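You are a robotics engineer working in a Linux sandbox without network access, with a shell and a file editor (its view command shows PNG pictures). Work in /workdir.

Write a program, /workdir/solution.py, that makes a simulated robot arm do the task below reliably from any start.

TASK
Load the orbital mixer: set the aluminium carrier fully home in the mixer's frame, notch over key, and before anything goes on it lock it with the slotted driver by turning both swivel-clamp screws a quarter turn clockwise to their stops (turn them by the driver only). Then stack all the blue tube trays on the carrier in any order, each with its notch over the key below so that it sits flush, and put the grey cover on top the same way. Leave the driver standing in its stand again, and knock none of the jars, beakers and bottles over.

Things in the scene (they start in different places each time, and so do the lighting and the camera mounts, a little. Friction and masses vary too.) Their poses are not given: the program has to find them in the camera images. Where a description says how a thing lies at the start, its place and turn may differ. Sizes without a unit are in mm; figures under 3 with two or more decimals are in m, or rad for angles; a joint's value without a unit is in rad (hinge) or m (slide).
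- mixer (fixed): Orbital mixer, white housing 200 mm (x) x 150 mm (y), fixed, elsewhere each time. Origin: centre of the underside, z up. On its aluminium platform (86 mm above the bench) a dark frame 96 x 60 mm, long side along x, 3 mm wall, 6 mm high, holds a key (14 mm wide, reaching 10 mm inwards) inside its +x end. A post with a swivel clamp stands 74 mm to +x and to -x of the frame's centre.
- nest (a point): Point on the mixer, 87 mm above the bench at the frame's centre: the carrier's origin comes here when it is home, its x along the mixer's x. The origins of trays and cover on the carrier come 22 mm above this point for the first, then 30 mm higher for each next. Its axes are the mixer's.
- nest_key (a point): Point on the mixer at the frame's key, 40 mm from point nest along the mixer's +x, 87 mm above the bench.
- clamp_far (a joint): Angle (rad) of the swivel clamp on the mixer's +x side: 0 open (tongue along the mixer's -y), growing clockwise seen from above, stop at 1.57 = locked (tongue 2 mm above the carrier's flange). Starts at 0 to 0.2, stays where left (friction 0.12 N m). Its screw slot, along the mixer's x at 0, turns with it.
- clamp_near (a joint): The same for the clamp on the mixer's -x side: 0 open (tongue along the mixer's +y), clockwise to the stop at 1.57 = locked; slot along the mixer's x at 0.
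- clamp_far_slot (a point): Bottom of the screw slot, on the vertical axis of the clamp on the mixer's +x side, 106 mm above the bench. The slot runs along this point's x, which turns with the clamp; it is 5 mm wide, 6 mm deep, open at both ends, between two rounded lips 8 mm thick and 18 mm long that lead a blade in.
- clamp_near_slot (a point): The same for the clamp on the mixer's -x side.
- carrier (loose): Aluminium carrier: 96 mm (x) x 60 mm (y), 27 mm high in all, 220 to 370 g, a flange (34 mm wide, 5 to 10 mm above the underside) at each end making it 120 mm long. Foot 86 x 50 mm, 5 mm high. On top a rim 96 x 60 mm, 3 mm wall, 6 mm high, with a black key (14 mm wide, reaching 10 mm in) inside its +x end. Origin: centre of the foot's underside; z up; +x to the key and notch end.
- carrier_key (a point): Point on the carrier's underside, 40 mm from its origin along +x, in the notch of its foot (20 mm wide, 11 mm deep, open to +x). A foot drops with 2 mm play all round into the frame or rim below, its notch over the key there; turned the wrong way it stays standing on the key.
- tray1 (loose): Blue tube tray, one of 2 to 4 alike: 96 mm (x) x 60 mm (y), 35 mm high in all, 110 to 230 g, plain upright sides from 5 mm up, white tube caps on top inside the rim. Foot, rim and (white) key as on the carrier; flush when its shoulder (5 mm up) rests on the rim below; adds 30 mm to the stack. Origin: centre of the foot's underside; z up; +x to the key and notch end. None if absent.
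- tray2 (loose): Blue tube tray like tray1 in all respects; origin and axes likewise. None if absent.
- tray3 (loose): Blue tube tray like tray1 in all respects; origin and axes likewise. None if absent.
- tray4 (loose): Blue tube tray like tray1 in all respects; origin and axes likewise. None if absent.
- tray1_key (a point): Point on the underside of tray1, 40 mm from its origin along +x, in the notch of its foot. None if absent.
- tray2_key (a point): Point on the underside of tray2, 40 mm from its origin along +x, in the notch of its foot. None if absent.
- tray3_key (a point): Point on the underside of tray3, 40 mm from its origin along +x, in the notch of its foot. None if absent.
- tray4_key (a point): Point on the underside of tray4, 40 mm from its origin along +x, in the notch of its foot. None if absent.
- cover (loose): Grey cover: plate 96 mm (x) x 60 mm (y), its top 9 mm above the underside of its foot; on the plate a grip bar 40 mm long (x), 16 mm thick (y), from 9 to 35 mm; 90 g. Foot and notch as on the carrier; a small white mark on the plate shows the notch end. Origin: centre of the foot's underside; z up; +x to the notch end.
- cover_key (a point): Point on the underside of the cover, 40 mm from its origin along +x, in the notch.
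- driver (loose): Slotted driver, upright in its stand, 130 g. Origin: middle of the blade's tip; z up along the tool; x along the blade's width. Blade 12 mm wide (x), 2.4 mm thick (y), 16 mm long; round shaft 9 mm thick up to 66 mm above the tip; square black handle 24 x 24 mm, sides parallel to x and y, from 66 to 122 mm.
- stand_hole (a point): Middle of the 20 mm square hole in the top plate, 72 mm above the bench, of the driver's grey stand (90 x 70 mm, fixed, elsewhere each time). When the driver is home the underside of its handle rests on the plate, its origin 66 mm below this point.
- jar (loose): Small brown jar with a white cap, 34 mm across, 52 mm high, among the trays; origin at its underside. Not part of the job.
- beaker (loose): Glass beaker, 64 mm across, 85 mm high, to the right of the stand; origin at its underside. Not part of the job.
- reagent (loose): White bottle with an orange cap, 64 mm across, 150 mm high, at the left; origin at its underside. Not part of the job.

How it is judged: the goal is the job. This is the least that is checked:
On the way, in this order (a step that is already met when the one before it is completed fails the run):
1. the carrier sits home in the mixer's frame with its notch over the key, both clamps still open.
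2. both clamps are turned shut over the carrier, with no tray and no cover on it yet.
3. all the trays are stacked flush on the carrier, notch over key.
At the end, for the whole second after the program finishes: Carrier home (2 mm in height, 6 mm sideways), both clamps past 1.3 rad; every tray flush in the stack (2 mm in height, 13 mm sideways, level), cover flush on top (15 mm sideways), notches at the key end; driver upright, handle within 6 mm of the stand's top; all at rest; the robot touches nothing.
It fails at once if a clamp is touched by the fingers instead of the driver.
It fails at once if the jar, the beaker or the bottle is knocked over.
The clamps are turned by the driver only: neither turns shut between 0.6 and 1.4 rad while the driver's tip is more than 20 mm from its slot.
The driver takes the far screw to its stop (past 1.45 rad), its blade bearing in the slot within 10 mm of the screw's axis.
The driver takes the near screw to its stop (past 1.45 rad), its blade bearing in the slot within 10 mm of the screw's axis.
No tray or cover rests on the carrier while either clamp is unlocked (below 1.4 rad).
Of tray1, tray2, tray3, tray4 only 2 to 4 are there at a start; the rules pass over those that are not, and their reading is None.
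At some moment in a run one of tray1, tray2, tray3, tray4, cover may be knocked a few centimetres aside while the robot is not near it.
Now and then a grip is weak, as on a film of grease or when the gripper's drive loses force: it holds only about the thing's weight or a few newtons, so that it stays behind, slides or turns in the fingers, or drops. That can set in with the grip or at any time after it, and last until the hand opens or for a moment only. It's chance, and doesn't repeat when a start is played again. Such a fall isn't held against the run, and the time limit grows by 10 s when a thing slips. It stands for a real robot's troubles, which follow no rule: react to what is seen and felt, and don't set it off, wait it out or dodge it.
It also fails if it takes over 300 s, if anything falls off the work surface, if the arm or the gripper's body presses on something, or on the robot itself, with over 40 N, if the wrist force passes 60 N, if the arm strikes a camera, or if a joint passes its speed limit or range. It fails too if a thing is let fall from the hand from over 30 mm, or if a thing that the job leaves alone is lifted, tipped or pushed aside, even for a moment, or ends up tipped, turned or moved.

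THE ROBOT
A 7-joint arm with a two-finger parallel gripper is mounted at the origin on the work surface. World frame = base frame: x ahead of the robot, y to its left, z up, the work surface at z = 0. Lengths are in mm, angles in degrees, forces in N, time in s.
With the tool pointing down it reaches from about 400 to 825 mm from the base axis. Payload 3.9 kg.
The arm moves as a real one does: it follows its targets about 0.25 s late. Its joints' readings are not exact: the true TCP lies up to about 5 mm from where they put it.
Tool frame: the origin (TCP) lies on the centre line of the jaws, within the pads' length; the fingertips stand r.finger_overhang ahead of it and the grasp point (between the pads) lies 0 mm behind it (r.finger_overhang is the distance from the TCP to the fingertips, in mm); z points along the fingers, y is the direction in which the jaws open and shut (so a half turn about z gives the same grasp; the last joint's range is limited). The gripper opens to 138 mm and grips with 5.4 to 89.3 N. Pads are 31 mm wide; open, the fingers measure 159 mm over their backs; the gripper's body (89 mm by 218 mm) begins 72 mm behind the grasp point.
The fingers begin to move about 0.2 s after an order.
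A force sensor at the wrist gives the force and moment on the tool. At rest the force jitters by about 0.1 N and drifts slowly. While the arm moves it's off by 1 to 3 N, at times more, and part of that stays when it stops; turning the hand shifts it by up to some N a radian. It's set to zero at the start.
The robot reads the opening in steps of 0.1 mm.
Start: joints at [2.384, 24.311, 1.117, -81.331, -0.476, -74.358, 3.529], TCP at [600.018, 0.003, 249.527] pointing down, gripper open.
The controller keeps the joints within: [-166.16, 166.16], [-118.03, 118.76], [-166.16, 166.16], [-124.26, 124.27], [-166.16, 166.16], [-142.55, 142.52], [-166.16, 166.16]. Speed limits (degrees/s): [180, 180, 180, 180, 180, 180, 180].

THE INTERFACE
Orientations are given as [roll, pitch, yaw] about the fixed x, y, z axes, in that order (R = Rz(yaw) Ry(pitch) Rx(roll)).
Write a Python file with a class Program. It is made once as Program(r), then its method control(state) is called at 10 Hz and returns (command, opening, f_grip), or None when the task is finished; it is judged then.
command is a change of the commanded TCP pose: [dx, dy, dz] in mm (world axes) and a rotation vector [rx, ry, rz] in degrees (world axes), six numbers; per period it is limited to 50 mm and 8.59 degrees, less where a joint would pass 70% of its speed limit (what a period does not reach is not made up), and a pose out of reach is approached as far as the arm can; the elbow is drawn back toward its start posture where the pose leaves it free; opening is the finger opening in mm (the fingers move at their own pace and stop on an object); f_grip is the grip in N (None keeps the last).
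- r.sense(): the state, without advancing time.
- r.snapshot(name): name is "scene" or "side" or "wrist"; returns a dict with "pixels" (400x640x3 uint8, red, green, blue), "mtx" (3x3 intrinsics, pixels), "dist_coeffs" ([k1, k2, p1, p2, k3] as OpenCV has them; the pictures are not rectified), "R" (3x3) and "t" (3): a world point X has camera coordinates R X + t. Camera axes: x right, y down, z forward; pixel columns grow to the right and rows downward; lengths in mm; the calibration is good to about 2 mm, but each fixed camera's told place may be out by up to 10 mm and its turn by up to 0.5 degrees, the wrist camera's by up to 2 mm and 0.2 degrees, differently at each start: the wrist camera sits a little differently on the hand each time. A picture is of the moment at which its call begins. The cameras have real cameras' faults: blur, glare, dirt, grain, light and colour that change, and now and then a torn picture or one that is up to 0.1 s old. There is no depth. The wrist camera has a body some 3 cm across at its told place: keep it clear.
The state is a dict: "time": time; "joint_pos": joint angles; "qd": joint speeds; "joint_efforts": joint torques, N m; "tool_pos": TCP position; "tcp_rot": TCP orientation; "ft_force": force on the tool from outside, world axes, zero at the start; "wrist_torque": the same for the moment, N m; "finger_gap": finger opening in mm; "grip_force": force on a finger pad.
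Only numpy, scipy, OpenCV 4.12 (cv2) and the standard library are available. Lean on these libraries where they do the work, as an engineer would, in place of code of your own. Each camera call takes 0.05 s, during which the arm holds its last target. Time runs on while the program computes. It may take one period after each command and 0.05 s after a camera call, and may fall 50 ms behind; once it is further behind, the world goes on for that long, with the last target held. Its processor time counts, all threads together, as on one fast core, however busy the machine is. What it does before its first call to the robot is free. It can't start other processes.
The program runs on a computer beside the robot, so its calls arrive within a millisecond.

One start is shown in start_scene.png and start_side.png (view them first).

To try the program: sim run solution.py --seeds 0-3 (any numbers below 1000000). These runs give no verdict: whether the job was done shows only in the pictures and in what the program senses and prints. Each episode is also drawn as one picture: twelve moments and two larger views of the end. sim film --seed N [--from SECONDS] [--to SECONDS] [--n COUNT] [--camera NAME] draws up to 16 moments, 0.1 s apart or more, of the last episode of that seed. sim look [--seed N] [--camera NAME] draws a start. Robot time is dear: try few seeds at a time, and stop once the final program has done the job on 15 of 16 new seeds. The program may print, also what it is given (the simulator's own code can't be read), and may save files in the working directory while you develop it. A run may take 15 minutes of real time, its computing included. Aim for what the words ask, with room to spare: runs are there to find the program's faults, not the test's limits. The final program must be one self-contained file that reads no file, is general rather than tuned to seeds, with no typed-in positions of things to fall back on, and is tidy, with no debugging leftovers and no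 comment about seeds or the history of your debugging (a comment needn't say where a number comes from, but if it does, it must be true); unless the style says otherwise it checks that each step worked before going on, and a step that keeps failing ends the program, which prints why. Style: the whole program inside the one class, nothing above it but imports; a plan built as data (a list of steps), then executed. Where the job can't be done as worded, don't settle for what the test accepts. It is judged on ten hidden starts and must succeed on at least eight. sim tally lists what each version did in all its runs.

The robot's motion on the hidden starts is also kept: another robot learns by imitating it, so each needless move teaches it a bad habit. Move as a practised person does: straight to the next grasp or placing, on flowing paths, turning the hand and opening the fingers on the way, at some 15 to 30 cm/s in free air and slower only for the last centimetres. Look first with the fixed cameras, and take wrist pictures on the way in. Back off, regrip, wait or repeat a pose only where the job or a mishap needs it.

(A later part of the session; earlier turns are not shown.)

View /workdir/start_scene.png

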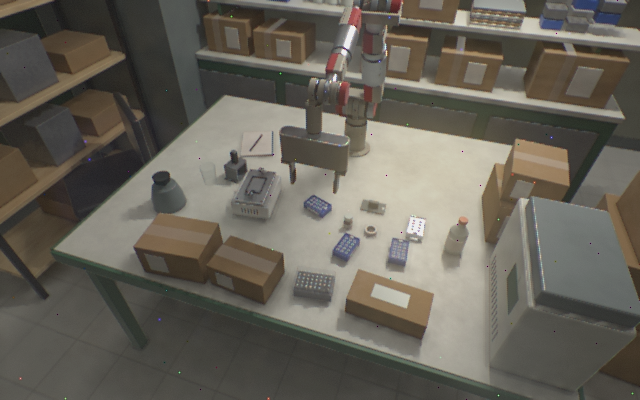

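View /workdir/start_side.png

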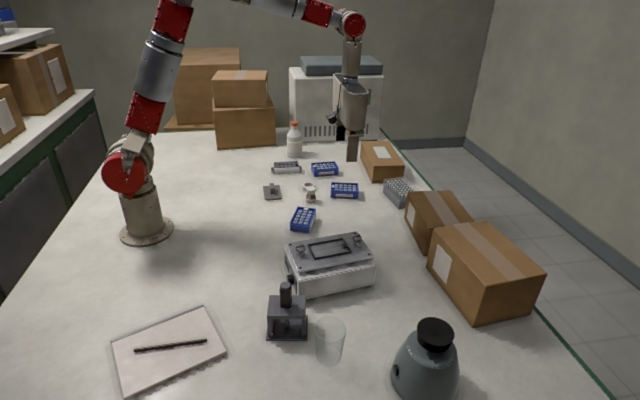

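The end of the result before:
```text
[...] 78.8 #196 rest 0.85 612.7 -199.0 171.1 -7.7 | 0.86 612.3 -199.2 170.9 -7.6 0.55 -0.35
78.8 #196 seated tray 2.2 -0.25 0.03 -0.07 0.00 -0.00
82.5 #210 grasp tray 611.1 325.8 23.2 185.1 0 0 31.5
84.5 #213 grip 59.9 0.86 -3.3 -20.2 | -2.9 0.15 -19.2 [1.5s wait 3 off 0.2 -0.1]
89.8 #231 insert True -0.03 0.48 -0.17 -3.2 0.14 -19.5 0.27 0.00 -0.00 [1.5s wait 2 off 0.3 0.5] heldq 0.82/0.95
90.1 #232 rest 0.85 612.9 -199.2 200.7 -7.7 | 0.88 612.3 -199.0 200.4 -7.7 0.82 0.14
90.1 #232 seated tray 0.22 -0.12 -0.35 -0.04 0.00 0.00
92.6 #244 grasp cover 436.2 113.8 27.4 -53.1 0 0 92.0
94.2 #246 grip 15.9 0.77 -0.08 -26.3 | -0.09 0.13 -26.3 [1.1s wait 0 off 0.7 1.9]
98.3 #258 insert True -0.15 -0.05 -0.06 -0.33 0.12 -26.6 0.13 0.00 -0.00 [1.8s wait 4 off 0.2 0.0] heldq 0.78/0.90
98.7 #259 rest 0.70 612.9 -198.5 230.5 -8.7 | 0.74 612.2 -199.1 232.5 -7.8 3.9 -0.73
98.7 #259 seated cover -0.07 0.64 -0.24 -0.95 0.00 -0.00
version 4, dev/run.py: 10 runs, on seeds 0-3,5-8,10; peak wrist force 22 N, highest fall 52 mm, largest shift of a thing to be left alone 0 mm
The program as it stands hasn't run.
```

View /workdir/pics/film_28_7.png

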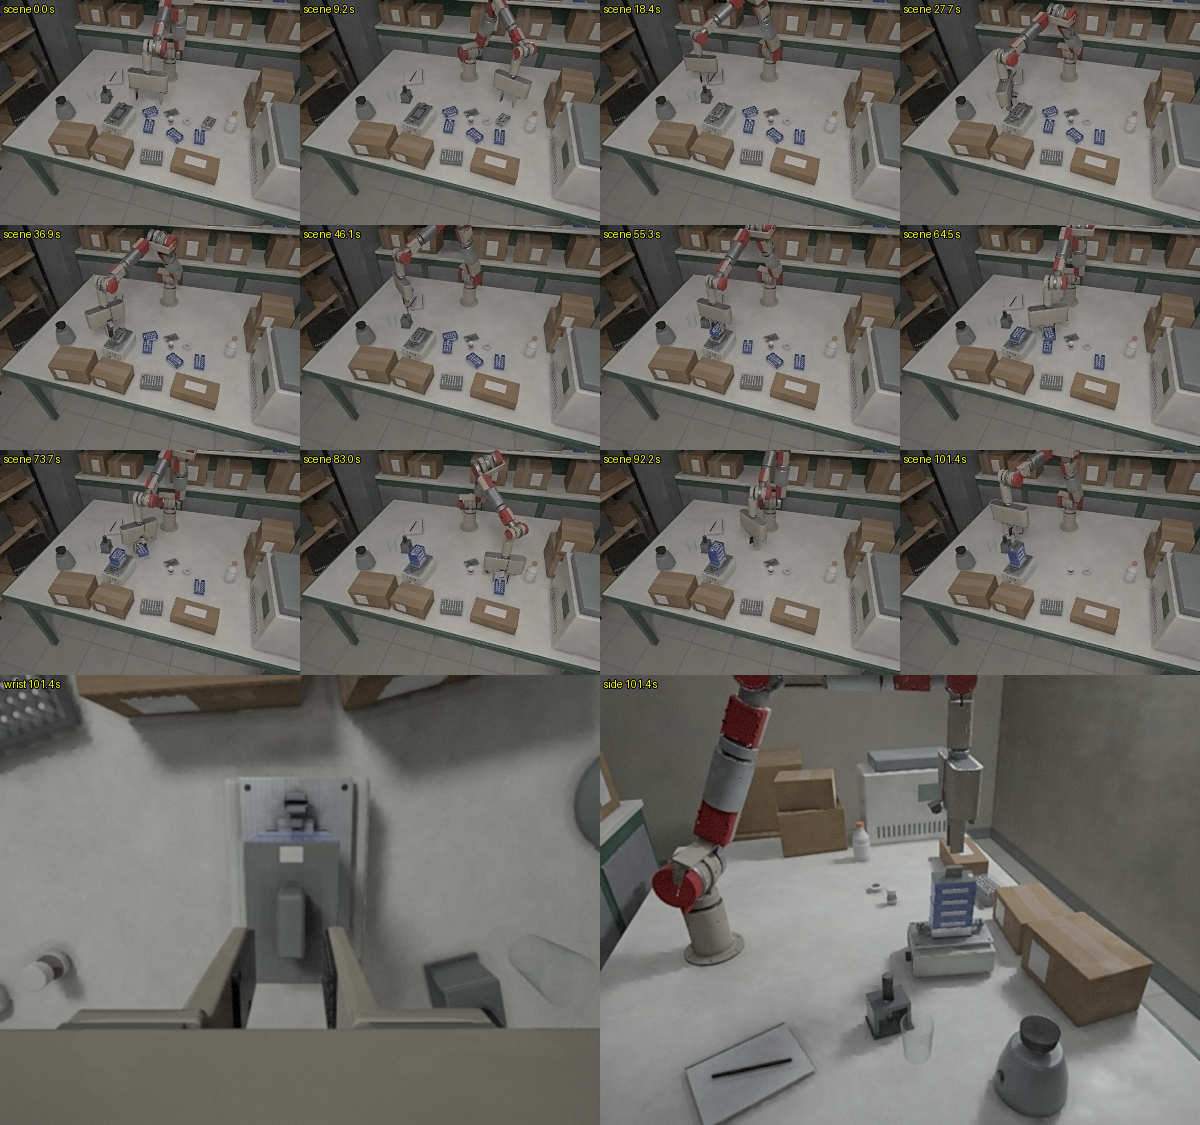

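```bash
cd /workdir && python3 dev/lg.py 9 24 29 | cut -c1-170; python3 dev/sum.py 10 8 | cut -c1-150
```

```bash
cd /workdir && python3 dev/lg.py 10 56.5 60.5 | cut -c1-170; python3 dev/show.py 10 56 63 down | cut -c1-150
```

```text
24.05 [ 683.  -210.   198.6  -13.3   -0. ] [ 683.2 -209.9  205.3] [-180.    -0.   -13.3] F [-0.2 -0.4 -1.7] M [ 0.  2. -1.] gap 0 23.8 45 1 driver
24.15 [ 683.  -210.   196.6  -13.3   -0. ] [ 683.1 -209.8  203.3] [-180.    -0.   -13.3] F [-0.  -0.4 -1.5] M [0. 1. 0.] gap 0 23.8 45 1 driver
24.25 [ 683.  -210.   194.6  -13.3   -0. ] [ 683.1 -209.7  201.3] [-180.    -0.   -13.3] F [-0.  -0.2 -1.5] M [-1.  3.  2.] gap 0 23.8 45 1 driver
24.35 [ 683.  -210.   192.6  -13.3   -0. ] [ 683.2 -209.6  199.5] [-180.    -0.   -13.3] F [-0.1 -0.1  2.4] M [6. 2. 1.] gap 0 23.8 45 1 driver
24.45 [ 683.  -210.   200.6  -13.3   -0. ] [ 683.1 -209.6  199.4] [-180.    -0.1  -13.3] F [-0.3  0.1  5.8] M [15.  1. -0.] gap 0 23.8 45 0 driver
24.55 [ 683.  -210.   200.6  -15.3   -0. ] [ 683.1 -209.6  199.3] [180.   -0.1 -13.3] F [-0.2  0.2 10. ] M [23.  1. -1.] gap 0 23.8 45 9 driver
24.70 [ 683.  -210.   200.6  -14.9   -0. ] [ 682.9 -209.6  197.7] [180.   -0.  -13.3] F [-0.  -0.   0.8] M [ 7. -3.  0.] gap 0 23.9 13 1 driver
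24.80 [ 683.  -210.   200.6  -13.8   -0. ] [ 682.4 -209.6  197.6] [180.    0.1 -13.8] F [ 0.1 -0.3 -0. ] M [-2. -1. -2.] gap 0 23.9 9 1 driver
24.90 [ 683.  -210.   200.6  -13.3   -0. ] [ 682.1 -209.5  197.3] [180.    0.1 -14.3] F [ 0.3 -0.6 -0.8] M [-3.  0. -2.] gap 0 23.9 9 1 driver
25.00 [ 683.  -210.   200.6  -13.3   -0. ] [ 681.5 -209.4  197.4] [180.    0.2 -14.3] F [ 0.4 -0.2 -0.3] M [ 1. -2. -1.] gap 0 23.9 9 0 driver
25.10 [ 683.  -210.   200.6  -13.3   -0. ] [ 681.1 -209.3  197.4] [180.    0.3 -14. ] F [ 0.1 -0.3 -0.7] M [ 1. -2. -2.] gap 0 23.9 9 0 driver
25.20 [ 683.  -210.   200.6  -13.3   -0. ] [ 681.6 -209.4  198.1] [180.    0.3 -13.7] F [ 0.2 -0.1 -1. ] M [ 2.  2. -1.] gap 0 23.9 9 0 driver
25.30 [ 683.  -210.   200.6  -13.3   -0. ] [ 682.1 -209.6  198.5] [180.    0.2 -13.5] F [ 0.1 -0.3 -1.5] M [-0. -1.  1.] gap 0 23.8 45 0 driver
25.40 [ 683.  -210.   200.6  -13.3   -0. ] [ 682.1 -210.   198.8] [180.    0.2 -13.5] F [ 0.3 -0.3 -1.2] M [-0.  1. -1.] gap 0 23.8 45 0 driver
25.50 [ 683.  -210.   200.6  -13.3   -0. ] [ 682.3 -210.4  199. ] [180.    0.1 -13.4] F [ 0.1 -0.1 -1.4] M [ 2. -1. -2.] gap 0 23.8 45 0 driver
25.60 [ 683.  -210.   200.6  -13.3   -0. ] [ 682.5 -210.3  199.1] [-180.     0.1  -13.4] F [-0.1 -0.5 -1.3] M [-2.  2.  1.] gap 33 23.8 45 0 driver
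25.70 [ 683.  -210.   200.6  -13.3   -0. ] [ 682.8 -210.   199.1] [-179.9    0.1  -13.4] F [ 0.1 -0.4 -1.2] M [-0. -0. -0.] gap 33 23.8 45 1 driver
25.80 [ 683.  -210.   200.6  -13.3   -0. ] [ 682.8 -210.   199.2] [-180.     0.1  -13.4] F [-0.1 -0.1 -1.2] M [1. 0. 1.] gap 33 23.8 45 0 driver
25.90 [ 683.  -210.   200.6  -13.3   -0. ] [ 683.  -210.3  199.7] [-180.     0.1  -13.3] F [-0.  -0.2 -0.1] M [-3.  2.  0.] gap 0 31.4 0 0 driver
26.00 [ 683.  -210.   200.6  -13.3   -0. ] [ 683.1 -210.1  199.5] [-180.     0.1  -13.3] F [ 0.  -0.3 -0.6] M [-2. -0. -1.] gap 0 32.6 0 0 driver
26.10 [ 683.  -210.   200.6  -13.3   -0. ] [ 683.1 -210.1  199.5] [-180.     0.1  -13.3] F [ 0.1 -0.6 -0.3] M [-2.  0. -0.] gap 0 32.7 0 1 driver
26.20 [ 683.  -210.   200.6  -13.3   -0. ] [ 683.1 -210.1  199.6] [-180.     0.1  -13.3] F [-0.3 -0.3 -0.1] M [-1.  0. -1.] gap 0 23.8 45 1 driver
26.30 [ 683.  -210.   200.6  -15.3   -0. ] [ 683.1 -210.1  199.6] [-180.     0.1  -13.3] F [-0.3 -0.3 -0.2] M [-2.  2.  1.] gap 0 23.8 45 19 driver
26.50 [ 683.  -210.   200.6  -19.3   -0. ] [ 683.1 -209.9  199.8] [-180.     0.1  -13.3] F [ 0.2 -0.3 -1.8] M [-0. -0. -0.] gap 0 23.8 45 1 driver
26.60 [ 683.  -210.   200.6  -25.3   -0. ] [ 683.1 -210.   200. ] [-180.     0.   -13.9] F [ 0.1 -0.4 -1.2] M [-1.  0. -0.] gap 0 23.8 45 1 driver
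26.70 [ 683.  -210.   200.6  -31.8   -0. ] [ 682.7 -210.2  200. ] [180.    0.1 -15.8] F [-0.2 -0.2 -1.7] M [2. 2. 0.] gap 0 23.8 45 1 driver
26.80 [ 683.  -210.   200.6  -38.3   -0. ] [ 682.3 -210.6  200.9] [180.    0.  -19.3] F [-0.5  0.1 -2.2] M [-1. -0.  0.] gap 0 23.8 45 1 driver
26.90 [ 683.  -210.   200.6  -44.8   -0. ] [ 682.5 -211.1  202.8] [-180.    -0.2  -24.1] F [ 0.3 -0.7 -1.1] M [-1.  1. -0.] gap 0 23.8 45 1 driver
27.00 [ 683.  -210.   200.6  -51.3   -0. ] [ 682.4 -211.2  204.9] [-179.9   -0.3  -29.8] F [ 0.1 -0.9 -2.2] M [-2.  3.  1.] gap 0 23.8 45 1 driver
27.10 [ 683.  -210.   200.6  -57.8   -0. ] [ 682.5 -211.1  207. ] [-179.8   -0.4  -36. ] F [-0.4 -1.2 -1.1] M [1. 3. 1.] gap 0 23.8 45 1 driver
27.20 [ 683.  -210.   200.6  -64.3   -0. ] [ 682.5 -211.   207.4] [-179.8   -0.5  -42.3] F [ 0.1 -1.3 -2. ] M [-2.  2. -1.] gap 0 23.8 45 1 driver
27.30 [ 683.  -210.   200.6  -70.8   -0. ] [ 682.5 -210.9  207.5] [-179.7   -0.4  -48.8] F [ 0.4 -0.9 -2.1] M [-2.  2. -1.] gap 0 23.8 45 1 driver
27.40 [ 683.  -210.   200.6  -77.3   -0. ] [ 682.5 -210.9  207.5] [-179.6   -0.4  -55.3] F [ 0.3 -0.9 -1.6] M [-3.  4. -1.] gap 0 23.8 45 1 driver
27.50 [ 683.  -210.   200.6  -83.8   -0. ] [ 682.5 -210.9  207.4] [-179.6   -0.3  -61.8] F [-0.5 -0.3 -1.9] M [-2.  3.  1.] gap 0 23.8 45 1 driver
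27.60 [ 683.  -210.   200.6  -90.3   -0. ] [ 682.5 -210.8  207.4] [-179.6   -0.3  -68.4] F [-0.2 -1.2 -1.8] M [-4.  3. -0.] gap 0 23.8 45 1 driver
27.70 [ 683.  -210.   200.6  -96.8   -0. ] [ 682.5 -210.8  207.4] [-179.5   -0.2  -74.9] F [ 0.1 -1.3 -1.7] M [-3.  4. -1.] gap 0 23.8 45 1 driver
27.80 [ 683.  -210.   200.6 -103.3   -0. ] [ 682.5 -210.8  207.4] [-179.5   -0.1  -81.4] F [-0.4 -1.2 -1. ] M [-3.  4. -1.] gap 0 23.8 45 1 driver
27.90 [ 683.  -210.   200.6 -109.8   -0. ] [ 682.5 -210.7  207.3] [-179.5   -0.1  -87.9] F [-0.5 -1.6 -1.6] M [-5.  4. -3.] gap 0 23.8 45 1 driver
28.00 [ 683.  -210.   200.6 -115.3   -0. ] [ 682.5 -210.7  207.3] [-179.5   -0.   -94.4] F [-0.4 -1.2 -1.9] M [-3.  6. -1.] gap 0 23.8 45 1 driver
28.10 [ 683.  -210.   200.6 -118.7   -0. ] [ 682.5 -210.7  207.3] [-179.5    0.  -100.9] F [-1.1 -1.3 -1.6] M [-5.  6. -1.] gap 0 23.8 45 1 driver
28.20 [ 683.  -210.   200.6 -121.3   -0. ] [ 682.6 -210.6  207.2] [-179.5    0.1 -107. ] F [-1.  -1.5 -2.1] M [-3.  6. -2.] gap 0 23.8 45 1 driver
28.30 [ 683.  -210.   200.6 -123.9   -0. ] [ 682.6 -210.6  207.2] [-179.5    0.2 -112.2] F [ 0.1 -0.4 -1.4] M [-4.  7. -2.] gap 0 23.8 45 1 driver
28.40 [ 683.  -210.   200.6 -126.5   -0. ] [ 682.6 -210.6  207.2] [-179.5    0.2 -116.3] F [-1.3 -1.3 -1.6] M [-3.  6. -2.] gap 0 23.8 45 1 driver
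28.50 [ 683.  -210.   200.6 -129.1   -0. ] [ 682.6 -210.6  207.2] [-179.6    0.2 -119.7] F [-0.8 -1.4 -1.4] M [-6.  6. -1.] gap 0 23.8 45 1 driver
28.60 [ 683.  -210.   200.6 -131.7   -0. ] [ 682.6 -210.6  207.2] [-179.6    0.2 -122.6] F [-1.  -0.9 -2.3] M [-4.  7. -2.] gap 0 23.8 45 1 driver
28.70 [ 683.  -210.   200.6 -134.3   -0. ] [ 682.6 -210.6  207.2] [-179.6    0.3 -125.4] F [-1.2 -1.6 -2.4] M [-4.  8. -2.] gap 0 23.8 45 1 driver
28.80 [ 683.  -210.   200.6 -136.9   -0. ] [ 682.6 -210.6  207.2] [-179.6    0.3 -128.1] F [-0.6 -1.2 -1.8] M [-5.  7. -2.] gap 0 23.8 45 1 driver
28.90 [ 683.  -210.   200.6 -139.5   -0. ] [ 682.6 -210.6  207.2] [-179.6    0.3 -130.8] F [-1.1 -1.4 -1.6] M [-3.  8. -1.] gap 0 23.8 45 1 driver
29.00 [ 683.  -210.   200.6 -142.1   -0. ] [ 682.6 -210.6  207.2] [-179.6    0.3 -133.4] F [-1.4 -1.8 -2. ] M [-5.  8. -2.] gap 0 23.8 45 1 driver
== log 10 cpu max [51, 54, 57, 66, 2090]
4.3 #15 grasp carrier 427.7 303.8 23.0 -34.5 0 0 11.7
6.0 #18 grip 59.8 0.88 -0.09 -21.3 | -0.31 0.12 -21.9 [1.2s wait 1 off 0.6 0.2]
11.7 #34 insert True -0.28 0.04 -0.02 -0.25 0.15 -21.6 0.01 0.00 -0.00 [2.5s wait 6 off -0.0 -0.0] heldq 0.88/0.94
12.1 #35 rest 0.93 599.2 -249.3 88.7 8.1 | 0.92 599.0 -249.2 88.5 8.1 0.30 0.25
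12.1 #35 seated carrier -0.05 0.09 -0.58 -0.11 0.00 0.00
14.5 #44 grasp driver 407.9 -431.1 99.3 -16.1 0 0 99.0
16.0 #46 grip 23.8 0.72 -0.07 -92.3 | 0.52 0.03 -92.3 [1.1s wait 0 off 1.2 1.1]
20.0 #59 insert True -0.72 0.09 -0.07 0.52 0.04 -92.3 0.01 0.00 -0.00 [1.6s wait 2 off 0.1 -0.1] heldq 0.57/0.71
   turn end 122 torque med 0.16 last 0.27 side 4.2
26.8 #71 insert True -0.90 -1.4 -2.1 0.52 0.03 -92.3 0.01 0.00 -0.00 [1.5s wait 2 off 3.4 6.2] heldq 0.66/0.79
   turn end 125 torque med 0.16 last 0.34 side 3.5
34.7 #85 insert True -0.07 0.33 -0.45 0.52 0.05 -92.3 0.01 0.00 -0.00 [2.3s wait 0 off 0.1 -0.1] heldq 0.60/0.77
35.0 #86 rest 0.53 409.6 -431.4 8.9 2.6 | 0.61 413.7 -434.1 9.3 1.9 -2.2 -1.4
35.0 #86 stowed 1.1 -0.13 1.5
37.9 #97 grasp tray 483.5 152.7 23.8 24.7 0 0 46.8
39.8 #100 grip 59.9 0.88 1.4 -21.7 | 1.2 0.19 -21.9 [1.4s wait 2 off 0.8 -0.2]
44.1 #114 insert True -0.13 -0.06 0.01 1.1 0.20 -22.2 0.01 0.00 -0.00 [1.6s wait 3 off 0.2 -0.1] heldq 0.88/0.96
44.5 #115 rest 1.00 599.1 -249.3 110.4 8.1 | 0.99 598.8 -249.2 110.3 8.0 0.47 0.26
44.5 #115 seated tray -0.06 0.06 -0.31 -0.05 0.00 0.00
47.5 #127 grasp tray 670.8 225.2 23.8 -40.1 0 0 40.2
49.4 #129 grip 59.9 0.96 0.16 -22.2 | 0.12 0.05 -22.1 [1.4s wait 2 off 1.2 -2.7]
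54.4 #143 insert True 0.50 0.01 0.33 -0.33 0.17 -19.3 -0.07 -0.00 -0.00 [2.2s wait 9 off 0.5 1.5] heldq 0.87/0.95
54.7 #144 rest 0.89 599.0 -248.9 140.8 8.1 | 0.89 598.9 -249.0 140.8 8.1 0.16 -0.12
54.7 #144 seated tray -0.10 0.39 0.39 0.04 0.00 -0.00
56.5 #151 grasp tray 621.4 -8.1 23.7 -21.1 180 0 53.6
58.5 #153 grip 59.9 0.83 -0.22 -22.3 | -1.2 0.12 -22.4 [1.5s wait 3 off 0.3 -1.5]
60.6 #163 grasp tray 639.1 -16.1 23.6 -0.25 180 0 61.4
62.5 #165 grip 59.9 0.83 -0.04 -22.3 | 0.10 0.17 -22.4 [2.6s wait 2 off 1.0 -1.5]
67.4 #182 insert True -0.06 -0.13 -0.23 0.29 0.19 -22.3 -180.0 -0.02 0.00 [1.4s wait 1 off -0.2 0.0] heldq 0.75/0.83
67.8 #183 rest 0.80 599.6 -249.3 170.8 8.1 | 0.80 599.5 -249.3 170.8 8.1 0.06 -0.04
67.8 #183 seated tray 0.53 -0.44 -0.04 0.01 0.00 0.00
71.5 #198 grasp tray 578.5 279.0 23.6 9.1 180 0 99.0
73.3 #200 grip 59.9 0.84 2.9 -20.7 | 2.5 0.12 -20.7 [1.3s wait 1 off 0.6 0.0]
78.5 #218 insert True -0.00 0.15 -0.31 2.7 0.18 -20.7 180.0 0.00 0.00 [1.5s wait 2 off 0.2 0.4] heldq 0.77/0.90
78.9 #219 rest 0.77 599.9 -249.8 200.9 8.4 | 0.77 599.0 -249.7 201.3 8.4 1.1 0.45
78.9 #219 seated tray 0.24 -0.57 0.12 0.31 0.00 0.00
81.0 #229 grasp cover 440.4 9.2 27.6 -176.6 180 0 99.0
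83.0 #232 grip 15.9 0.72 0.07 -26.2 | 0.14 0.12 -26.2 [1.5s wait 3 off 0.6 0.2]
86.7 #244 insert True 1.4 -0.01 -0.21 -0.31 0.04 -26.2 179.9 1.7 -0.00 [1.5s wait 3 off 0.8 0.9] heldq 0.71/0.80
87.1 #245 rest 0.83 601.7 -250.5 229.3 8.2 | 0.82 601.6 -250.4 229.0 8.3 0.57 1.0
87.1 #245 seated cover 1.7 -0.95 -1.6 -0.19 0.00 0.00
== log 8 cpu max [46, 54, 57, 60, 2033]
4.2 #15 grasp carrier 465.5 368.6 24.8 -73.2 270 0 47.9
6.6 #20 grip 95.7 0.93 -0.07 -26.2 | -0.16 -0.20 -24.9 [2.0s wait 2 off 0.0 1.3]
9.8 #31 rest 0.87 425.6 348.4 1.5 16.0 | 0.92 426.0 348.0 1.7 15.7 -0.94 -0.92
12.0 #40 grasp carrier 425.6 349.1 19.8 15.8 0 0 20.3
14.0 #43 grip 59.8 0.93 0.79 -20.9 | 0.95 0.04 -19.1 [5.0s wait 3 off 1.6 -1.0]
19.6 #59 insert True 0.45 0.01 -0.02 1.3 -0.01 -18.1 0.11 0.00 0.00 [2.3s wait 4 off 0.0 -0.0] heldq 0.90/0.98
19.9 #60 rest 0.91 534.3 -229.5 88.5 -9.7 | 0.91 534.2 -229.5 88.4 -9.7 0.16 -0.15
19.9 #60 seated carrier 0.04 -0.01 0.19 0.08 0.00 -0.00
21.9 #68 grasp driver 399.4 -377.8 98.8 -0.69 0 0 60.2
24.1 #70 grip 23.8 0.71 -0.15 -92.2 | 0.38 -0.00 -92.2 [1.7s wait 5 off -0.2 -0.3]
25.1 #73 grip 23.8 0.78 0.38 -90.9 | 0.29 -0.10 -90.9
28.9 #85 insert True -0.25 0.33 0.49 0.29 -0.10 -90.9 -0.02 0.00 0.01 [1.6s wait 2 off 0.3 0.1] heldq 0.11/0.78
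   turn end 123 torque med 0.11 last 0.17 side 3.0
35.5 #97 insert True -0.36 0.51 -0.27 0.29 -0.10 -90.9 -0.02 0.00 0.01 [1.3s wait 0 off 0.1 -0.1] heldq 0.54/0.74
   turn end 125 torque med 0.13 last 0.29 side 4.1
43.3 #110 insert True 0.81 0.06 -0.23 0.29 -0.13 -90.9 -0.03 0.00 0.01 [2.3s wait 0 off 0.1 -0.1] heldq 0.67/0.76
43.7 #111 rest 0.67 400.4 -378.0 8.5 -15.6 | 0.63 400.1 -377.5 9.0 -15.7 0.30 0.19
43.7 #111 stowed 0.43 -0.10 1.6
47.4 #126 grasp tray 648.5 287.1 23.5 -62.1 0 0 53.6
48.9 #128 grip 59.9 0.88 0.00 -22.5 | -0.13 -0.13 -22.4 [1.0s wait 0 off -0.6 1.5]
54.2 #143 insert True 0.34 0.86 -0.22 -0.31 -0.00 -22.2 0.06 -0.00 0.00 [2.2s wait 9 off -0.4 0.7] heldq 0.88/0.95
54.5 #144 rest 0.88 535.2 -229.6 110.7 -9.8 | 0.95 534.9 -229.6 110.5 -9.7 0.37 -0.03
54.5 #144 seated tray 0.87 0.03 0.24 -0.04 0.00 -0.00
56.5 #152 grasp tray 425.8 33.0 23.1 71.1 0 0 42.7
58.5 #154 grip 59.9 0.96 0.53 -21.8 | 1.1 0.10 -21.6 [1.5s wait 3 off 0.5 0.1]
62.4 #166 insert True -0.07 0.05 -0.11 1.0 0.04 -21.6 -0.05 0.00 -0.00 [1.7s wait 4 off 0.3 0.1] heldq 0.89/0.98
62.8 #167 rest 0.89 535.1 -229.7 140.4 -9.8 | 0.93 534.8 -229.5 140.2 -9.8 0.48 0.21
62.8 #167 seated tray -0.04 -0.10 -0.28 -0.02 0.00 0.00
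65.5 #178 grasp tray 579.4 -51.8 23.0 -145.9 0 0 43.1
67.5 #180 grip 59.9 0.95 -0.74 -19.9 | -1.0 -0.09 -19.6 [1.5s wait 3 off 0.6 -0.2]
73.1 #195 insert True 0.72 2.5 -1.0 -1.1 -0.02 -19.4 -0.05 0.00 0.00 [2.6s wait 13 off -0.1 1.6] heldq 0.88/0.95
73.4 #196 rest 0.89 537.4 -230.6 170.7 -9.8 | 1.00 536.5 -230.4 170.2 -9.8 1.2 -0.06
73.4 #196 seated tray 2.4 -0.44 0.25 -0.02 0.00 0.00
77.1 #210 grasp tray 478.6 164.5 23.1 181.8 0 0 21.6
79.1 #213 grip 59.9 0.92 -2.6 -21.0 | -2.1 0.01 -20.6 [1.5s wait 3 off 1.1 0.1]
84.4 #231 insert True 0.18 0.43 -0.26 -2.3 0.02 -20.6 0.00 0.00 0.00 [1.5s wait 2 off 0.4 0.3] heldq 0.88/0.96
84.7 #232 rest 0.89 537.6 -230.7 200.5 -9.8 | 0.89 538.0 -230.8 200.8 -9.8 -0.41 -0.02
84.7 #232 seated tray 0.23 -0.15 -0.21 -0.04 0.00 -0.00
87.2 #244 grasp cover 586.4 187.1 27.2 -56.8 0 0 71.4
88.9 #246 grip 15.9 0.81 -0.02 -26.0 | -0.40 0.00 -26.0 [1.2s wait 0 off -0.2 1.1]
89.9 #249 grip 15.9 0.83 -0.09 -23.4 | -0.07 0.00 -23.4
94.1 #263 insert True 0.39 0.37 0.56 -0.27 0.04 -23.6 0.05 -0.00 -0.00 [1.4s wait 1 off 0.2 0.1] heldq 0.74/0.88
94.4 #264 rest 0.91 537.9 -230.2 230.8 -9.6 | 0.92 538.1 -230.4 230.5 -9.5 -0.76 -0.55
94.4 #264 seated cover 0.23 0.57 0.30 0.18 -0.00 -0.00
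```

```text
56.62 [621.4  -8.5  90.5 -21.   -0. ] [622.8 -44.  161.1] [-179.6   -0.7  -15.4] F [-1.2  2.7 -0.2] M [17.  2.  1.] gap 76 76.0 0 1 None
56.73 [621.4  -8.1  68.7 -21.1   0. ] [624.3 -29.4 144.8] [-179.7   -0.8  -17.5] F [ 0.7  0.  -0.4] M [-4.  2. -0.] gap 76 76.0 0 9 None
56.88 [621.4  -8.1  60.  -21.1   0. ] [625.5 -11.1 117.9] [-179.6   -0.6  -19.4] F [-0.6  0.7 -0.9] M [ 8.  5. -0.] gap 76 76.0 0 1 None
56.98 [621.4  -8.1  56.2 -21.1   0. ] [626.4  -6.3 102.7] [-179.6   -0.7  -20.1] F [ 0.4  1.  -1.6] M [ 3. -0.  1.] gap 76 76.0 0 1 None
57.08 [621.4  -8.1  56.2 -21.1   0. ] [626.3  -4.1  87.2] [-179.6   -0.6  -20.4] F [-0.3  0.9 -0.2] M [ 6.  3. -1.] gap 76 76.0 0 1 None
57.17 [621.4  -8.1  56.2 -21.1   0. ] [624.9  -4.8  73.6] [-179.7   -0.4  -20.7] F [ 0.  -0.1 -1.1] M [-2.  2.  0.] gap 76 76.0 0 1 None
57.27 [621.4  -8.1  56.2 -21.1   0. ] [623.3  -5.7  65.1] [-179.9   -0.2  -20.8] F [ 0.1  0.3 -1.4] M [-3.  2. -1.] gap 76 76.0 0 1 None
57.38 [621.4  -8.1  48.1 -21.1   0. ] [622.5  -6.5  60.7] [-179.9   -0.1  -21. ] F [-0.1  0.5 -1. ] M [-1.  1.  1.] gap 76 76.0 0 1 None
57.48 [621.4  -8.1  37.1 -21.1   0. ] [622.1  -7.6  58.4] [-179.9   -0.1  -21.1] F [-0.5  0.1 -0. ] M [-0.  4.  0.] gap 76 76.0 0 1 None
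57.58 [621.4  -8.1  28.9 -21.1   0. ] [622.1  -8.5  55.1] [-179.9   -0.1  -21.2] F [ 0.   0.4 -0.4] M [-0.  2.  1.] gap 76 76.0 0 1 None
57.67 [621.4  -8.1  23.8 -21.1   0. ] [621.7  -9.5  48.5] [180.   -0.1 -21.3] F [-0.2  0.   0.5] M [-1.  1. -0.] gap 76 76.0 0 1 None
57.77 [621.4  -8.1  23.7 -21.1   0. ] [621.4 -10.2  40.3] [179.9  -0.  -21.3] F [-0.5  0.9  0.2] M [-2.  1.  3.] gap 76 76.0 0 1 None
57.88 [621.4  -8.1  23.7 -21.1   0. ] [621.2 -10.   32.7] [179.9   0.  -21.3] F [-0.1  0.2 -0.6] M [-0.  3. -1.] gap 76 76.0 0 1 None
57.98 [621.4  -8.1  23.7 -21.1   0. ] [621.1  -9.6  27.9] [180.    0.  -21.2] F [-0.3  0.5 -0.9] M [-0.  1.  0.] gap 76 76.0 0 1 None
58.08 [621.4  -8.1  23.7 -21.1   0. ] [621.4  -9.   25.6] [180.    0.  -21.2] F [-0.2  0.3 -0.7] M [-0.  3.  0.] gap 0 76.0 0 1 None
58.17 [621.4  -8.1  23.7 -21.1   0. ] [621.5  -8.6  24.6] [180.   -0.  -21.1] F [-0.3  0.4 -0.3] M [-0.  2.  0.] gap 0 76.0 0 1 None
58.27 [621.4  -8.1  23.7 -21.1   0. ] [621.5  -8.3  24.2] [-180.    -0.   -21.1] F [-0.3  0.4 -0.5] M [-0.  2. -2.] gap 0 76.0 0 1 None
58.38 [621.4  -8.1  23.7 -21.1   0. ] [621.6  -7.9  24. ] [-180.    -0.   -21.1] F [ 0.2  1.8 -0.5] M [-18.  15.   0.] gap 0 59.9 41 0 None
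58.48 [621.4  -8.1  29.5 -21.1   0. ] [621.6  -7.9  24. ] [-180.   -0.  -21.] F [-0.7  0.6  0.5] M [10.  3.  2.] gap 0 59.9 45 11 tray
58.62 [621.4  -8.1  47.1 -21.1   0. ] [621.6  -7.9  24. ] [-180.   -0.  -21.] F [-0.9  0.7  1.4] M [13.  5.  0.] gap 0 59.9 45 13 tray
58.77 [621.4  -8.1  73.5 -21.1   0. ] [621.6  -7.9  24. ] [-180.   -0.  -21.] F [-0.4  0.9  1.4] M [11. -1.  0.] gap 0 59.9 45 12 tray
58.92 [621.4  -8.4 100.5 -21.3  -0. ] [613.3  -8.2  29.6] [179.5   1.1 -21.1] F [-2.9  0.5 -2.1] M [-1. 25.  0.] gap 0 59.9 45 12 tray
59.08 [621.  -12.7 127.5 -23.9  -0. ] [618.   -8.8  52.8] [179.8   0.5 -21.1] F [-0.6  0.2 -2.4] M [-2.  1. -1.] gap 0 59.9 45 12 tray
59.23 [620.4 -18.2 145.5 -27.4  -0. ] [621.9  -8.4  79.5] [-180.    -0.1  -21.2] F [-1.  -0.2 -1.5] M [-2. -1.  1.] gap 0 59.9 45 1 tray
59.33 [620.8 -15.5  90.1 -25.7  -0. ] [621.3  -8.5  96.8] [180.    0.  -21.9] F [-0.4 -1.1 -1.3] M [-2.  3.  1.] gap 0 60.0 12 13 tray
59.48 [620.8 -15.5  90.1 -25.7  -0. ] [622.5 -10.2 125.1] [-180.    -0.2  -24.3] F [-1.5  1.5  2.9] M [5. 5. 0.] gap 0 30.8 0 1 None
59.58 [620.5 -12.   95.9 -24.   -0. ] [624.  -12.9 125.6] [-179.8   -0.4  -25.3] F [-0.2  0.8 -1.3] M [ 1.  3. -1.] gap 76 3.8 0 12 None
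59.73 [620.2  -8.5 106.3 -22.3  -0. ] [625.1 -15.9 108.6] [-179.7   -0.6  -25.8] F [ 0.6  1.2 -1.5] M [-0. -1. -1.] gap 76 0.5 0 0 None
59.83 [620.1  -7.9 130.9 -22.    0. ] [623.1 -17.6 101.5] [-179.8   -0.4  -25.6] F [-1.2  0.8 -1.3] M [ 1.  4. -0.] gap 76 0.5 0 5 None
59.98 [620.1  -7.9 148.9 -22.    0. ] [620.5 -18.8 100.7] [179.9  -0.  -24.4] F [-0.3 -0.9 -0.1] M [-17.   0.   1.] gap 76 29.9 0 0 None
60.08 [621.3  -8.4 169.8 -20.7   0. ] [616.1 -13.8 104.3] [179.7   0.7 -23.4] F [-0.2  0.9 -2.5] M [3. 3. 0.] gap 76 56.7 0 57 None
60.23 [623.3  -9.2 173.  -18.4   0. ] [617.1  -8.5 128. ] [179.8   0.5 -22.3] F [-0.1  0.1  0.1] M [-2.  1.  1.] gap 76 75.1 0 1 None
60.33 [628.2 -11.3 158.5 -12.8   0. ] [619.5  -5.2 143.9] [179.9   0.2 -21.4] F [-1.1  0.8 -0.5] M [0. 4. 2.] gap 76 75.9 0 15 None
60.48 [632.3 -13.1 138.6  -8.1   0. ] [621.9  -2.8 161.9] [-180.     0.1  -19.3] F [-0.8  1.8  0.7] M [ 7.  1. -0.] gap 76 76.0 0 0 None
56.23 #150 sight tray 0.57 322.88 620.34 -8.75 1.61 158.99 0.00 -0.00 0.07 0.07 0.05 0.14
56.23 #150 sight platform 0.67 322.88 599.28 -249.95 0.90 8.32 0.00 -0.00 0.10 0.26 0.82 0.15
56.48 #151 sight platform 0.68 320.69 599.14 -248.61 3.53 8.35 0.00 -0.00 0.10 0.24 0.41 0.11
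56.48 #151 grasp tray 621.45 -8.06 23.66 -21.06 180 0 53.57 621.45 -8.06 1.66 158.94 0.00 -0.00
56.73 #152 sight tray 0.72 233.99 620.95 -6.57 1.62 158.74 0.00 -0.00 0.05 0.06 0.05 0.12
58.48 #153 grip 59.89 0.83 -0.22 0.00 -22.30 -180.00 0.00 0.00 | -1.25 0.12 -22.37 179.93 -0.00 0.00
58.62 #154 held 0.83 -1.27 0.15 -22.43 179.89 | 0.83 -1.33 0.15 -22.46 179.90 -0.08 0.00 59.89 45.00
58.77 #155 held 0.83 -1.26 0.15 -22.41 179.89 | 0.83 -1.24 0.16 -22.38 179.88 -0.00 0.00 59.89 45.00
58.92 #156 held 0.85 -1.30 0.14 -22.47 179.90 | 0.85 -1.39 0.15 -22.52 179.88 -0.14 0.00 59.89 45.00
59.08 #157 held 0.92 -1.30 0.15 -22.43 179.88 | 0.92 -1.44 0.16 -22.45 179.88 -0.23 0.00 59.89 45.00
59.33 #158 held 1.00 -1.31 0.13 -23.67 179.93 | 1.00 -1.31 0.14 -23.67 179.91 -0.00 0.00 60.02 12.43
60.08 #161 sight tray 0.95 189.68 639.25 -16.04 1.62 179.75 -0.00 -0.00 0.04 0.04 0.05 0.08
60.33 #162 sight tray 0.95 169.99 639.06 -16.08 1.62 179.76 -0.00 -0.00 0.04 0.04 0.05 0.09
60.58 #163 sight tray 0.93 120.80 638.96 -16.16 1.62 179.74 -0.00 -0.00 0.05 0.04 0.05 0.09
60.58 #163 grasp tray 639.07 -16.10 23.62 -0.25 180 0 61.38 639.07 -16.10 1.62 179.75 -0.00 -0.00
60.83 #164 sight tray 0.86 251.47 639.02 -16.10 1.62 179.74 -0.00 -0.00 0.06 0.04 0.05 0.10
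62.48 #165 grip 59.89 0.83 -0.04 0.00 -22.26 -180.00 -0.02 0.00 | 0.10 0.17 -22.36 -179.97 -0.02 0.00
62.62 #166 held 0.83 0.10 0.19 -22.36 -179.99 | 0.83 0.04 0.19 -22.40 -179.99 -0.09 0.00 59.89 44.99
62.77 #167 held 0.83 0.08 0.20 -22.43 -179.98 | 0.83 0.03 0.20 -22.47 -179.98 -0.07 0.00 59.89 44.99
62.92 #168 held 0.83 0.06 0.20 -22.44 -179.99 | 0.83 0.02 0.20 -22.47 -179.99 -0.05 0.00 59.89 44.99
```

```bash
cd /workdir && cat > dev/turns.py <<'E'
import sys,pickle,numpy as np
np.set_printoptions(precision=1,suppress=True,linewidth=220)
for r in sys.argv[1:]:
    d=pickle.load(open(f'data/r{r}.pkl','rb')); T=[n[0] for n in d['notes'] if n[2]=='turn']
    if not T: continue
    G=np.split(T,np.where(np.diff(T)>0.45)[0]+1)
    for g in G:
        L=[l for l in d['log'] if g[0]-0.3<=l[0]['time']<=g[-1]]
        print(r,'%.1f'%g[0],'dz',np.array([l[0]['tool_pos'][2]-L[0][0]['tool_pos'][2] for l in L])[::2][:13],'Fz',np.array([l[0]['ft_force'][2] for l in L]).round()[::2][:13].astype(int))
E
python3 dev/turns.py 1 2 3 4 5 6 7 8 9 10; python3 - <<'E'
import pickle,numpy as np
np.set_printoptions(precision=2,suppress=True,linewidth=220)
d=pickle.load(open('/workdir/data/r9.pkl','rb'))
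for l in d['log']:
    s=l[0]
    if 23.7<s['time']<27.8: print('%.1f'%s['time'],s['joint_pos'],s['joint_efforts'].round(1),s['tool_pos'][2].round(1))
E
```

```text
1 20.2 dz [ 0.  -0.1 -0.1 -0.  -0.  -0.  -0.  -0.  -0.  -0.  -0.  -0.  -0. ] Fz [ 8 12 10  8  6  8  8  8  8  8  7  6  7]
2 25.1 dz [ 0.  -0.2 -0.1 -0.1 -0.1 -0.1 -0.1 -0.1 -0.1 -0.1 -0.1 -0.1 -0.1] Fz [3 9 6 6 6 6 7 6 6 6 7 6 5]
2 33.1 dz [ 0.  -0.2 -0.2 -0.1 -0.1 -0.1 -0.1 -0.1 -0.1 -0.1 -0.1 -0.1 -0.1] Fz [ 3 10  8  6  6  6  6  5  5  5  5  5  5]
3 21.2 dz [ 0.  -0.1 -0.1  0.   0.   0.  -0.  -0.  -0.  -0.  -0.  -0.  -0. ] Fz [ 8 12 11  7  8  7  8  8  7  8  7  7  7]
3 28.5 dz [ 0.  -0.2 -0.1 -0.1 -0.1 -0.1 -0.1 -0.1 -0.1 -0.1 -0.1 -0.1 -0.1] Fz [ 3 11  9  8  8  8  7  8  8  8  8  8  8]
4 31.2 dz [ 0.  -0.1 -0.1 -0.  -0.  -0.  -0.  -0.1 -0.1 -0.1 -0.1 -0.1 -0.1] Fz [ 7 11 10  7  7  7  7  7  7  8  7  7  7]
4 38.9 dz [ 0.  -0.2 -0.2 -0.1 -0.1 -0.1 -0.1 -0.1 -0.1 -0.1 -0.1 -0.1 -0.1] Fz [ 3 11 10  8  7  7  7  7  8  8  8  8  8]
5 21.5 dz [ 0.  -0.1 -0.1  0.   0.   0.   0.  -0.  -0.  -0.  -0.  -0.  -0. ] Fz [ 9 13 11  8  7  7  7  8  7  7  7  6  6]
5 28.4 dz [ 0.  -0.2 -0.1 -0.1 -0.1 -0.1 -0.1 -0.1 -0.1 -0.1 -0.1 -0.1 -0.1] Fz [ 3 11  9  7  8  8  8  7  8  8  7  8  7]
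6 28.6 dz [ 0.  -0.1 -0.1 -0.1 -0.1 -0.1 -0.1 -0.1 -0.1 -0.1 -0.1 -0.1 -0.1] Fz [ 5 10  8  7  8  8  8  7  8  7  7  7  7]
6 35.6 dz [ 0.  -0.1 -0.   0.1  0.1  0.1  0.1  0.1  0.1  0.1  0.1  0.1  0.1] Fz [13 19 13  9  9  9  9  9  9  9  9  9  9]
7 32.4 dz [ 0.  -0.1 -0.1 -0.1 -0.1 -0.1 -0.1 -0.1 -0.1 -0.1 -0.1 -0.1 -0.1] Fz [ 6 10  8  7  7  6  7  7  7  7  7  7  6]
7 39.3 dz [ 0.  -0.1 -0.1 -0.  -0.  -0.  -0.  -0.  -0.  -0.  -0.  -0.  -0. ] Fz [ 9 14 10  8  8  8  8  8  8  8  8  8  8]
8 29.0 dz [ 0.  -0.1 -0.1  0.   0.  -0.  -0.  -0.  -0.  -0.  -0.  -0.  -0. ] Fz [ 9 13 12  8  8  9  9  8  8  8  9  8  8]
8 35.6 dz [ 0.  -0.2 -0.1 -0.1 -0.1 -0.1 -0.1 -0.1 -0.1 -0.2 -0.2 -0.2 -0.1] Fz [ 3 11  8  8  8  8  8  8  8  9  9  8  8]
9 24.7 dz [ 0.  -1.7] Fz [6 1]
9 26.5 dz [0.  0.2 0.4 3.2 7.4 7.9 7.9 7.8 7.7 7.7 7.6 7.6 7.6] Fz [ 0 -2 -2 -1 -1 -2 -2 -2 -2 -2 -1 -1 -2]
9 34.5 dz [ 0.  -0.1 -0.  -0.1 -0.1 -0.1 -0.1 -0.1 -0.1 -0.1 -0.1 -0.1 -0.1] Fz [ 6 11  7  7  9  8  8  8  9  9 10  9  9]
9 41.2 dz [ 0.  -0.1 -0.  -0.  -0.  -0.  -0.  -0.  -0.  -0.  -0.  -0.  -0. ] Fz [ 9 14  9  8  8  8  8  8  8  8  8  8  7]
10 20.1 dz [ 0.  -0.1 -0.1 -0.  -0.  -0.  -0.1 -0.1 -0.1 -0.1 -0.1 -0.1 -0.1] Fz [ 6 10  9  6  7  7  7  8  7  7  7  7  6]
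10 26.9 dz [ 0.  -0.1 -0.1 -0.1 -0.1 -0.1 -0.1 -0.1 -0.1 -0.1 -0.1 -0.1 -0.1] Fz [4 7 8 8 7 7 8 7 7 6 7 7 7]
23.8 [-16.73  38.37   4.39 -63.39  -2.78 -78.23   0.6 ] [  2.1 -26.9   0.3   7.   -1.6   0.6   0.1] 210.7
23.9 [-16.73  38.4    4.39 -63.56  -2.78 -78.05   0.61] [  2.1 -26.5   0.2   6.9  -1.6   0.6   0.1] 209.2
23.9 [-16.72  38.45   4.39 -63.75  -2.78 -77.85   0.62] [  2.1 -26.7   0.    6.9  -1.6   0.6   0.1] 207.3
24.1 [-16.72  38.5    4.39 -63.94  -2.78 -77.63   0.62] [  2.1 -26.7  -0.2   6.9  -1.6   0.6   0.1] 205.3
24.1 [-16.72  38.55   4.39 -64.13  -2.78 -77.39   0.63] [  2.1 -26.7  -0.5   6.9  -1.7   0.6   0.1] 203.3
24.2 [-16.72  38.61   4.39 -64.32  -2.78 -77.15   0.64] [  2.1 -26.8  -0.8   6.9  -1.7   0.6   0.1] 201.3
24.4 [-16.72  38.66   4.39 -64.48  -2.78 -76.95   0.64] [  2.1 -26.5  -1.1   6.   -1.7   0.7   0.1] 199.5
24.4 [-16.71  38.62   4.39 -64.57  -2.8  -76.85   0.64] [  1.8 -21.5  -1.5   4.4  -1.6   0.7   0.2] 199.4
24.6 [-16.7   38.6    4.39 -64.64  -2.82 -76.77   0.64] [  1.6 -20.3  -1.6   3.   -1.5   0.7   0.2] 199.3
24.7 [-16.71  38.68   4.4  -64.72  -2.83 -76.69   0.7 ] [  1.8 -25.5  -1.2   8.9  -1.5  -0.7   0.2] 197.7
24.8 [-16.71  38.69   4.39 -64.72  -2.84 -76.77   1.22] [  2.2 -27.4  -4.3  12.9  -0.8  -0.7   0.1] 197.6
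24.9 [-16.68  38.71   4.36 -64.73  -2.84 -76.81   1.67] [  2.  -28.2  -4.6  16.1  -0.2  -0.7   0.1] 197.3
25.0 [-16.67  38.7    4.35 -64.73  -2.83 -76.91   1.7 ] [  0.8 -29.9  -4.   18.8  -0.1  -0.7  -0.1] 197.4
25.1 [-16.67  38.71   4.35 -64.72  -2.83 -76.98   1.35] [ -0.8 -31.7  -2.3  20.   -0.4  -0.7  -0.1] 197.4
25.2 [-16.67  38.71   4.35 -64.62  -2.83 -77.03   1.05] [ -1.9 -33.4  -0.8  19.9  -0.6  -0.7  -0.1] 198.1
25.3 [-16.68  38.71   4.35 -64.54  -2.83 -77.04   0.88] [ -2.3 -35.1   0.7  20.1  -0.9  -0.7  -0.1] 198.5
25.4 [-16.7   38.71   4.35 -64.5   -2.83 -77.06   0.79] [ -2.2 -37.    2.3  20.1  -1.1  -0.7  -0.1] 198.8
25.5 [-16.77  38.71   4.4  -64.47  -2.83 -77.06   0.75] [ -2.  -38.8   2.   20.1  -1.4  -0.7  -0.1] 199.0
25.6 [-16.82  38.71   4.47 -64.45  -2.83 -77.06   0.74] [ -2.  -40.7   2.   20.1  -1.6  -0.8  -0.1] 199.1
25.7 [-16.83  38.71   4.52 -64.44  -2.83 -77.06   0.73] [ -2.2 -42.7   2.   20.2  -1.9  -0.8  -0.1] 199.1
25.8 [-16.84  38.71   4.55 -64.44  -2.88 -77.06   0.73] [ -2.1 -44.6   2.   20.2  -1.7  -0.8  -0.1] 199.2
25.9 [-16.84  38.7    4.56 -64.39  -2.92 -77.08   0.73] [ -2.1 -46.4   2.1  19.3  -1.6  -0.7  -0.1] 199.7
26.0 [-16.84  38.71   4.58 -64.39  -2.92 -77.08   0.73] [ -2.1 -48.2   2.   19.2  -1.7  -0.6  -0.1] 199.5
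26.1 [-16.84  38.71   4.59 -64.4   -2.92 -77.08   0.73] [ -2.2 -50.1   2.1  18.8  -1.7  -0.6  -0.1] 199.5
26.2 [-16.85  38.7    4.6  -64.39  -2.94 -77.08   0.73] [ -2.2 -51.9   2.1  18.5  -1.7  -0.6  -0.1] 199.6
26.3 [-16.85  38.7    4.61 -64.39  -2.94 -77.08   0.73] [ -2.3 -53.8   2.1  18.1  -1.7  -0.5  -0.1] 199.6
26.5 [-16.85  38.68   4.62 -64.41  -2.93 -77.08   0.73] [ -1.6 -54.9   1.4  17.5  -1.7  -0.4   0.1] 199.8
26.6 [-16.86  38.66   4.62 -64.4   -2.94 -77.08   1.33] [  2.3 -54.3  -3.6  18.4  -0.8  -0.4   0.2] 200.0
26.7 [-16.73  38.67   4.36 -64.41  -2.81 -77.09   3.08] [  2.3 -50.8  -4.9  20.7   0.1  -0.5   0.2] 200.0
26.8 [-16.4   38.67   3.66 -64.31  -2.36 -77.1    6.25] [  2.3 -44.7  -5.   20.5   0.1  -0.6   0.1] 200.9
26.9 [-15.92  38.66   2.67 -64.1   -1.74 -77.1   10.68] [  2.3 -37.4  -5.1  20.2   0.1  -0.8   0.2] 202.8
27.0 [-15.35  38.66   1.55 -63.89  -1.01 -77.15  15.92] [  2.3 -29.6  -5.2  20.3   0.1  -0.6   0.2] 204.9
27.1 [-14.75  38.68   0.39 -63.64  -0.26 -77.2   21.59] [  2.  -25.7  -5.4  19.9   0.1  -0.6   0.1] 207.0
27.2 [-14.15  38.83  -0.78 -63.42   0.5  -77.25  27.47] [  2.1 -26.7  -5.6  20.3   0.1  -0.6   0.1] 207.4
27.3 [-13.58  39.01  -1.91 -63.2    1.25 -77.29  33.47] [  2.1 -26.7  -5.8  20.3   0.1  -0.6   0.2] 207.5
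27.4 [-13.03  39.2   -3.01 -62.98   1.98 -77.35  39.53] [  2.1 -26.8  -6.   20.3   0.1  -0.6   0.1] 207.5
27.5 [-12.5   39.39  -4.07 -62.78   2.69 -77.41  45.63] [  2.1 -26.9  -6.2  20.3   0.1  -0.6   0.1] 207.4
27.6 [-12.    39.58  -5.08 -62.58   3.37 -77.46  51.75] [  2.1 -26.9  -6.4  20.3   0.1  -0.6   0.1] 207.4
27.7 [-11.53  39.77  -6.06 -62.39   4.03 -77.53  57.89] [  2.1 -27.   -6.5  20.3   0.1  -0.6   0.1] 207.4
```

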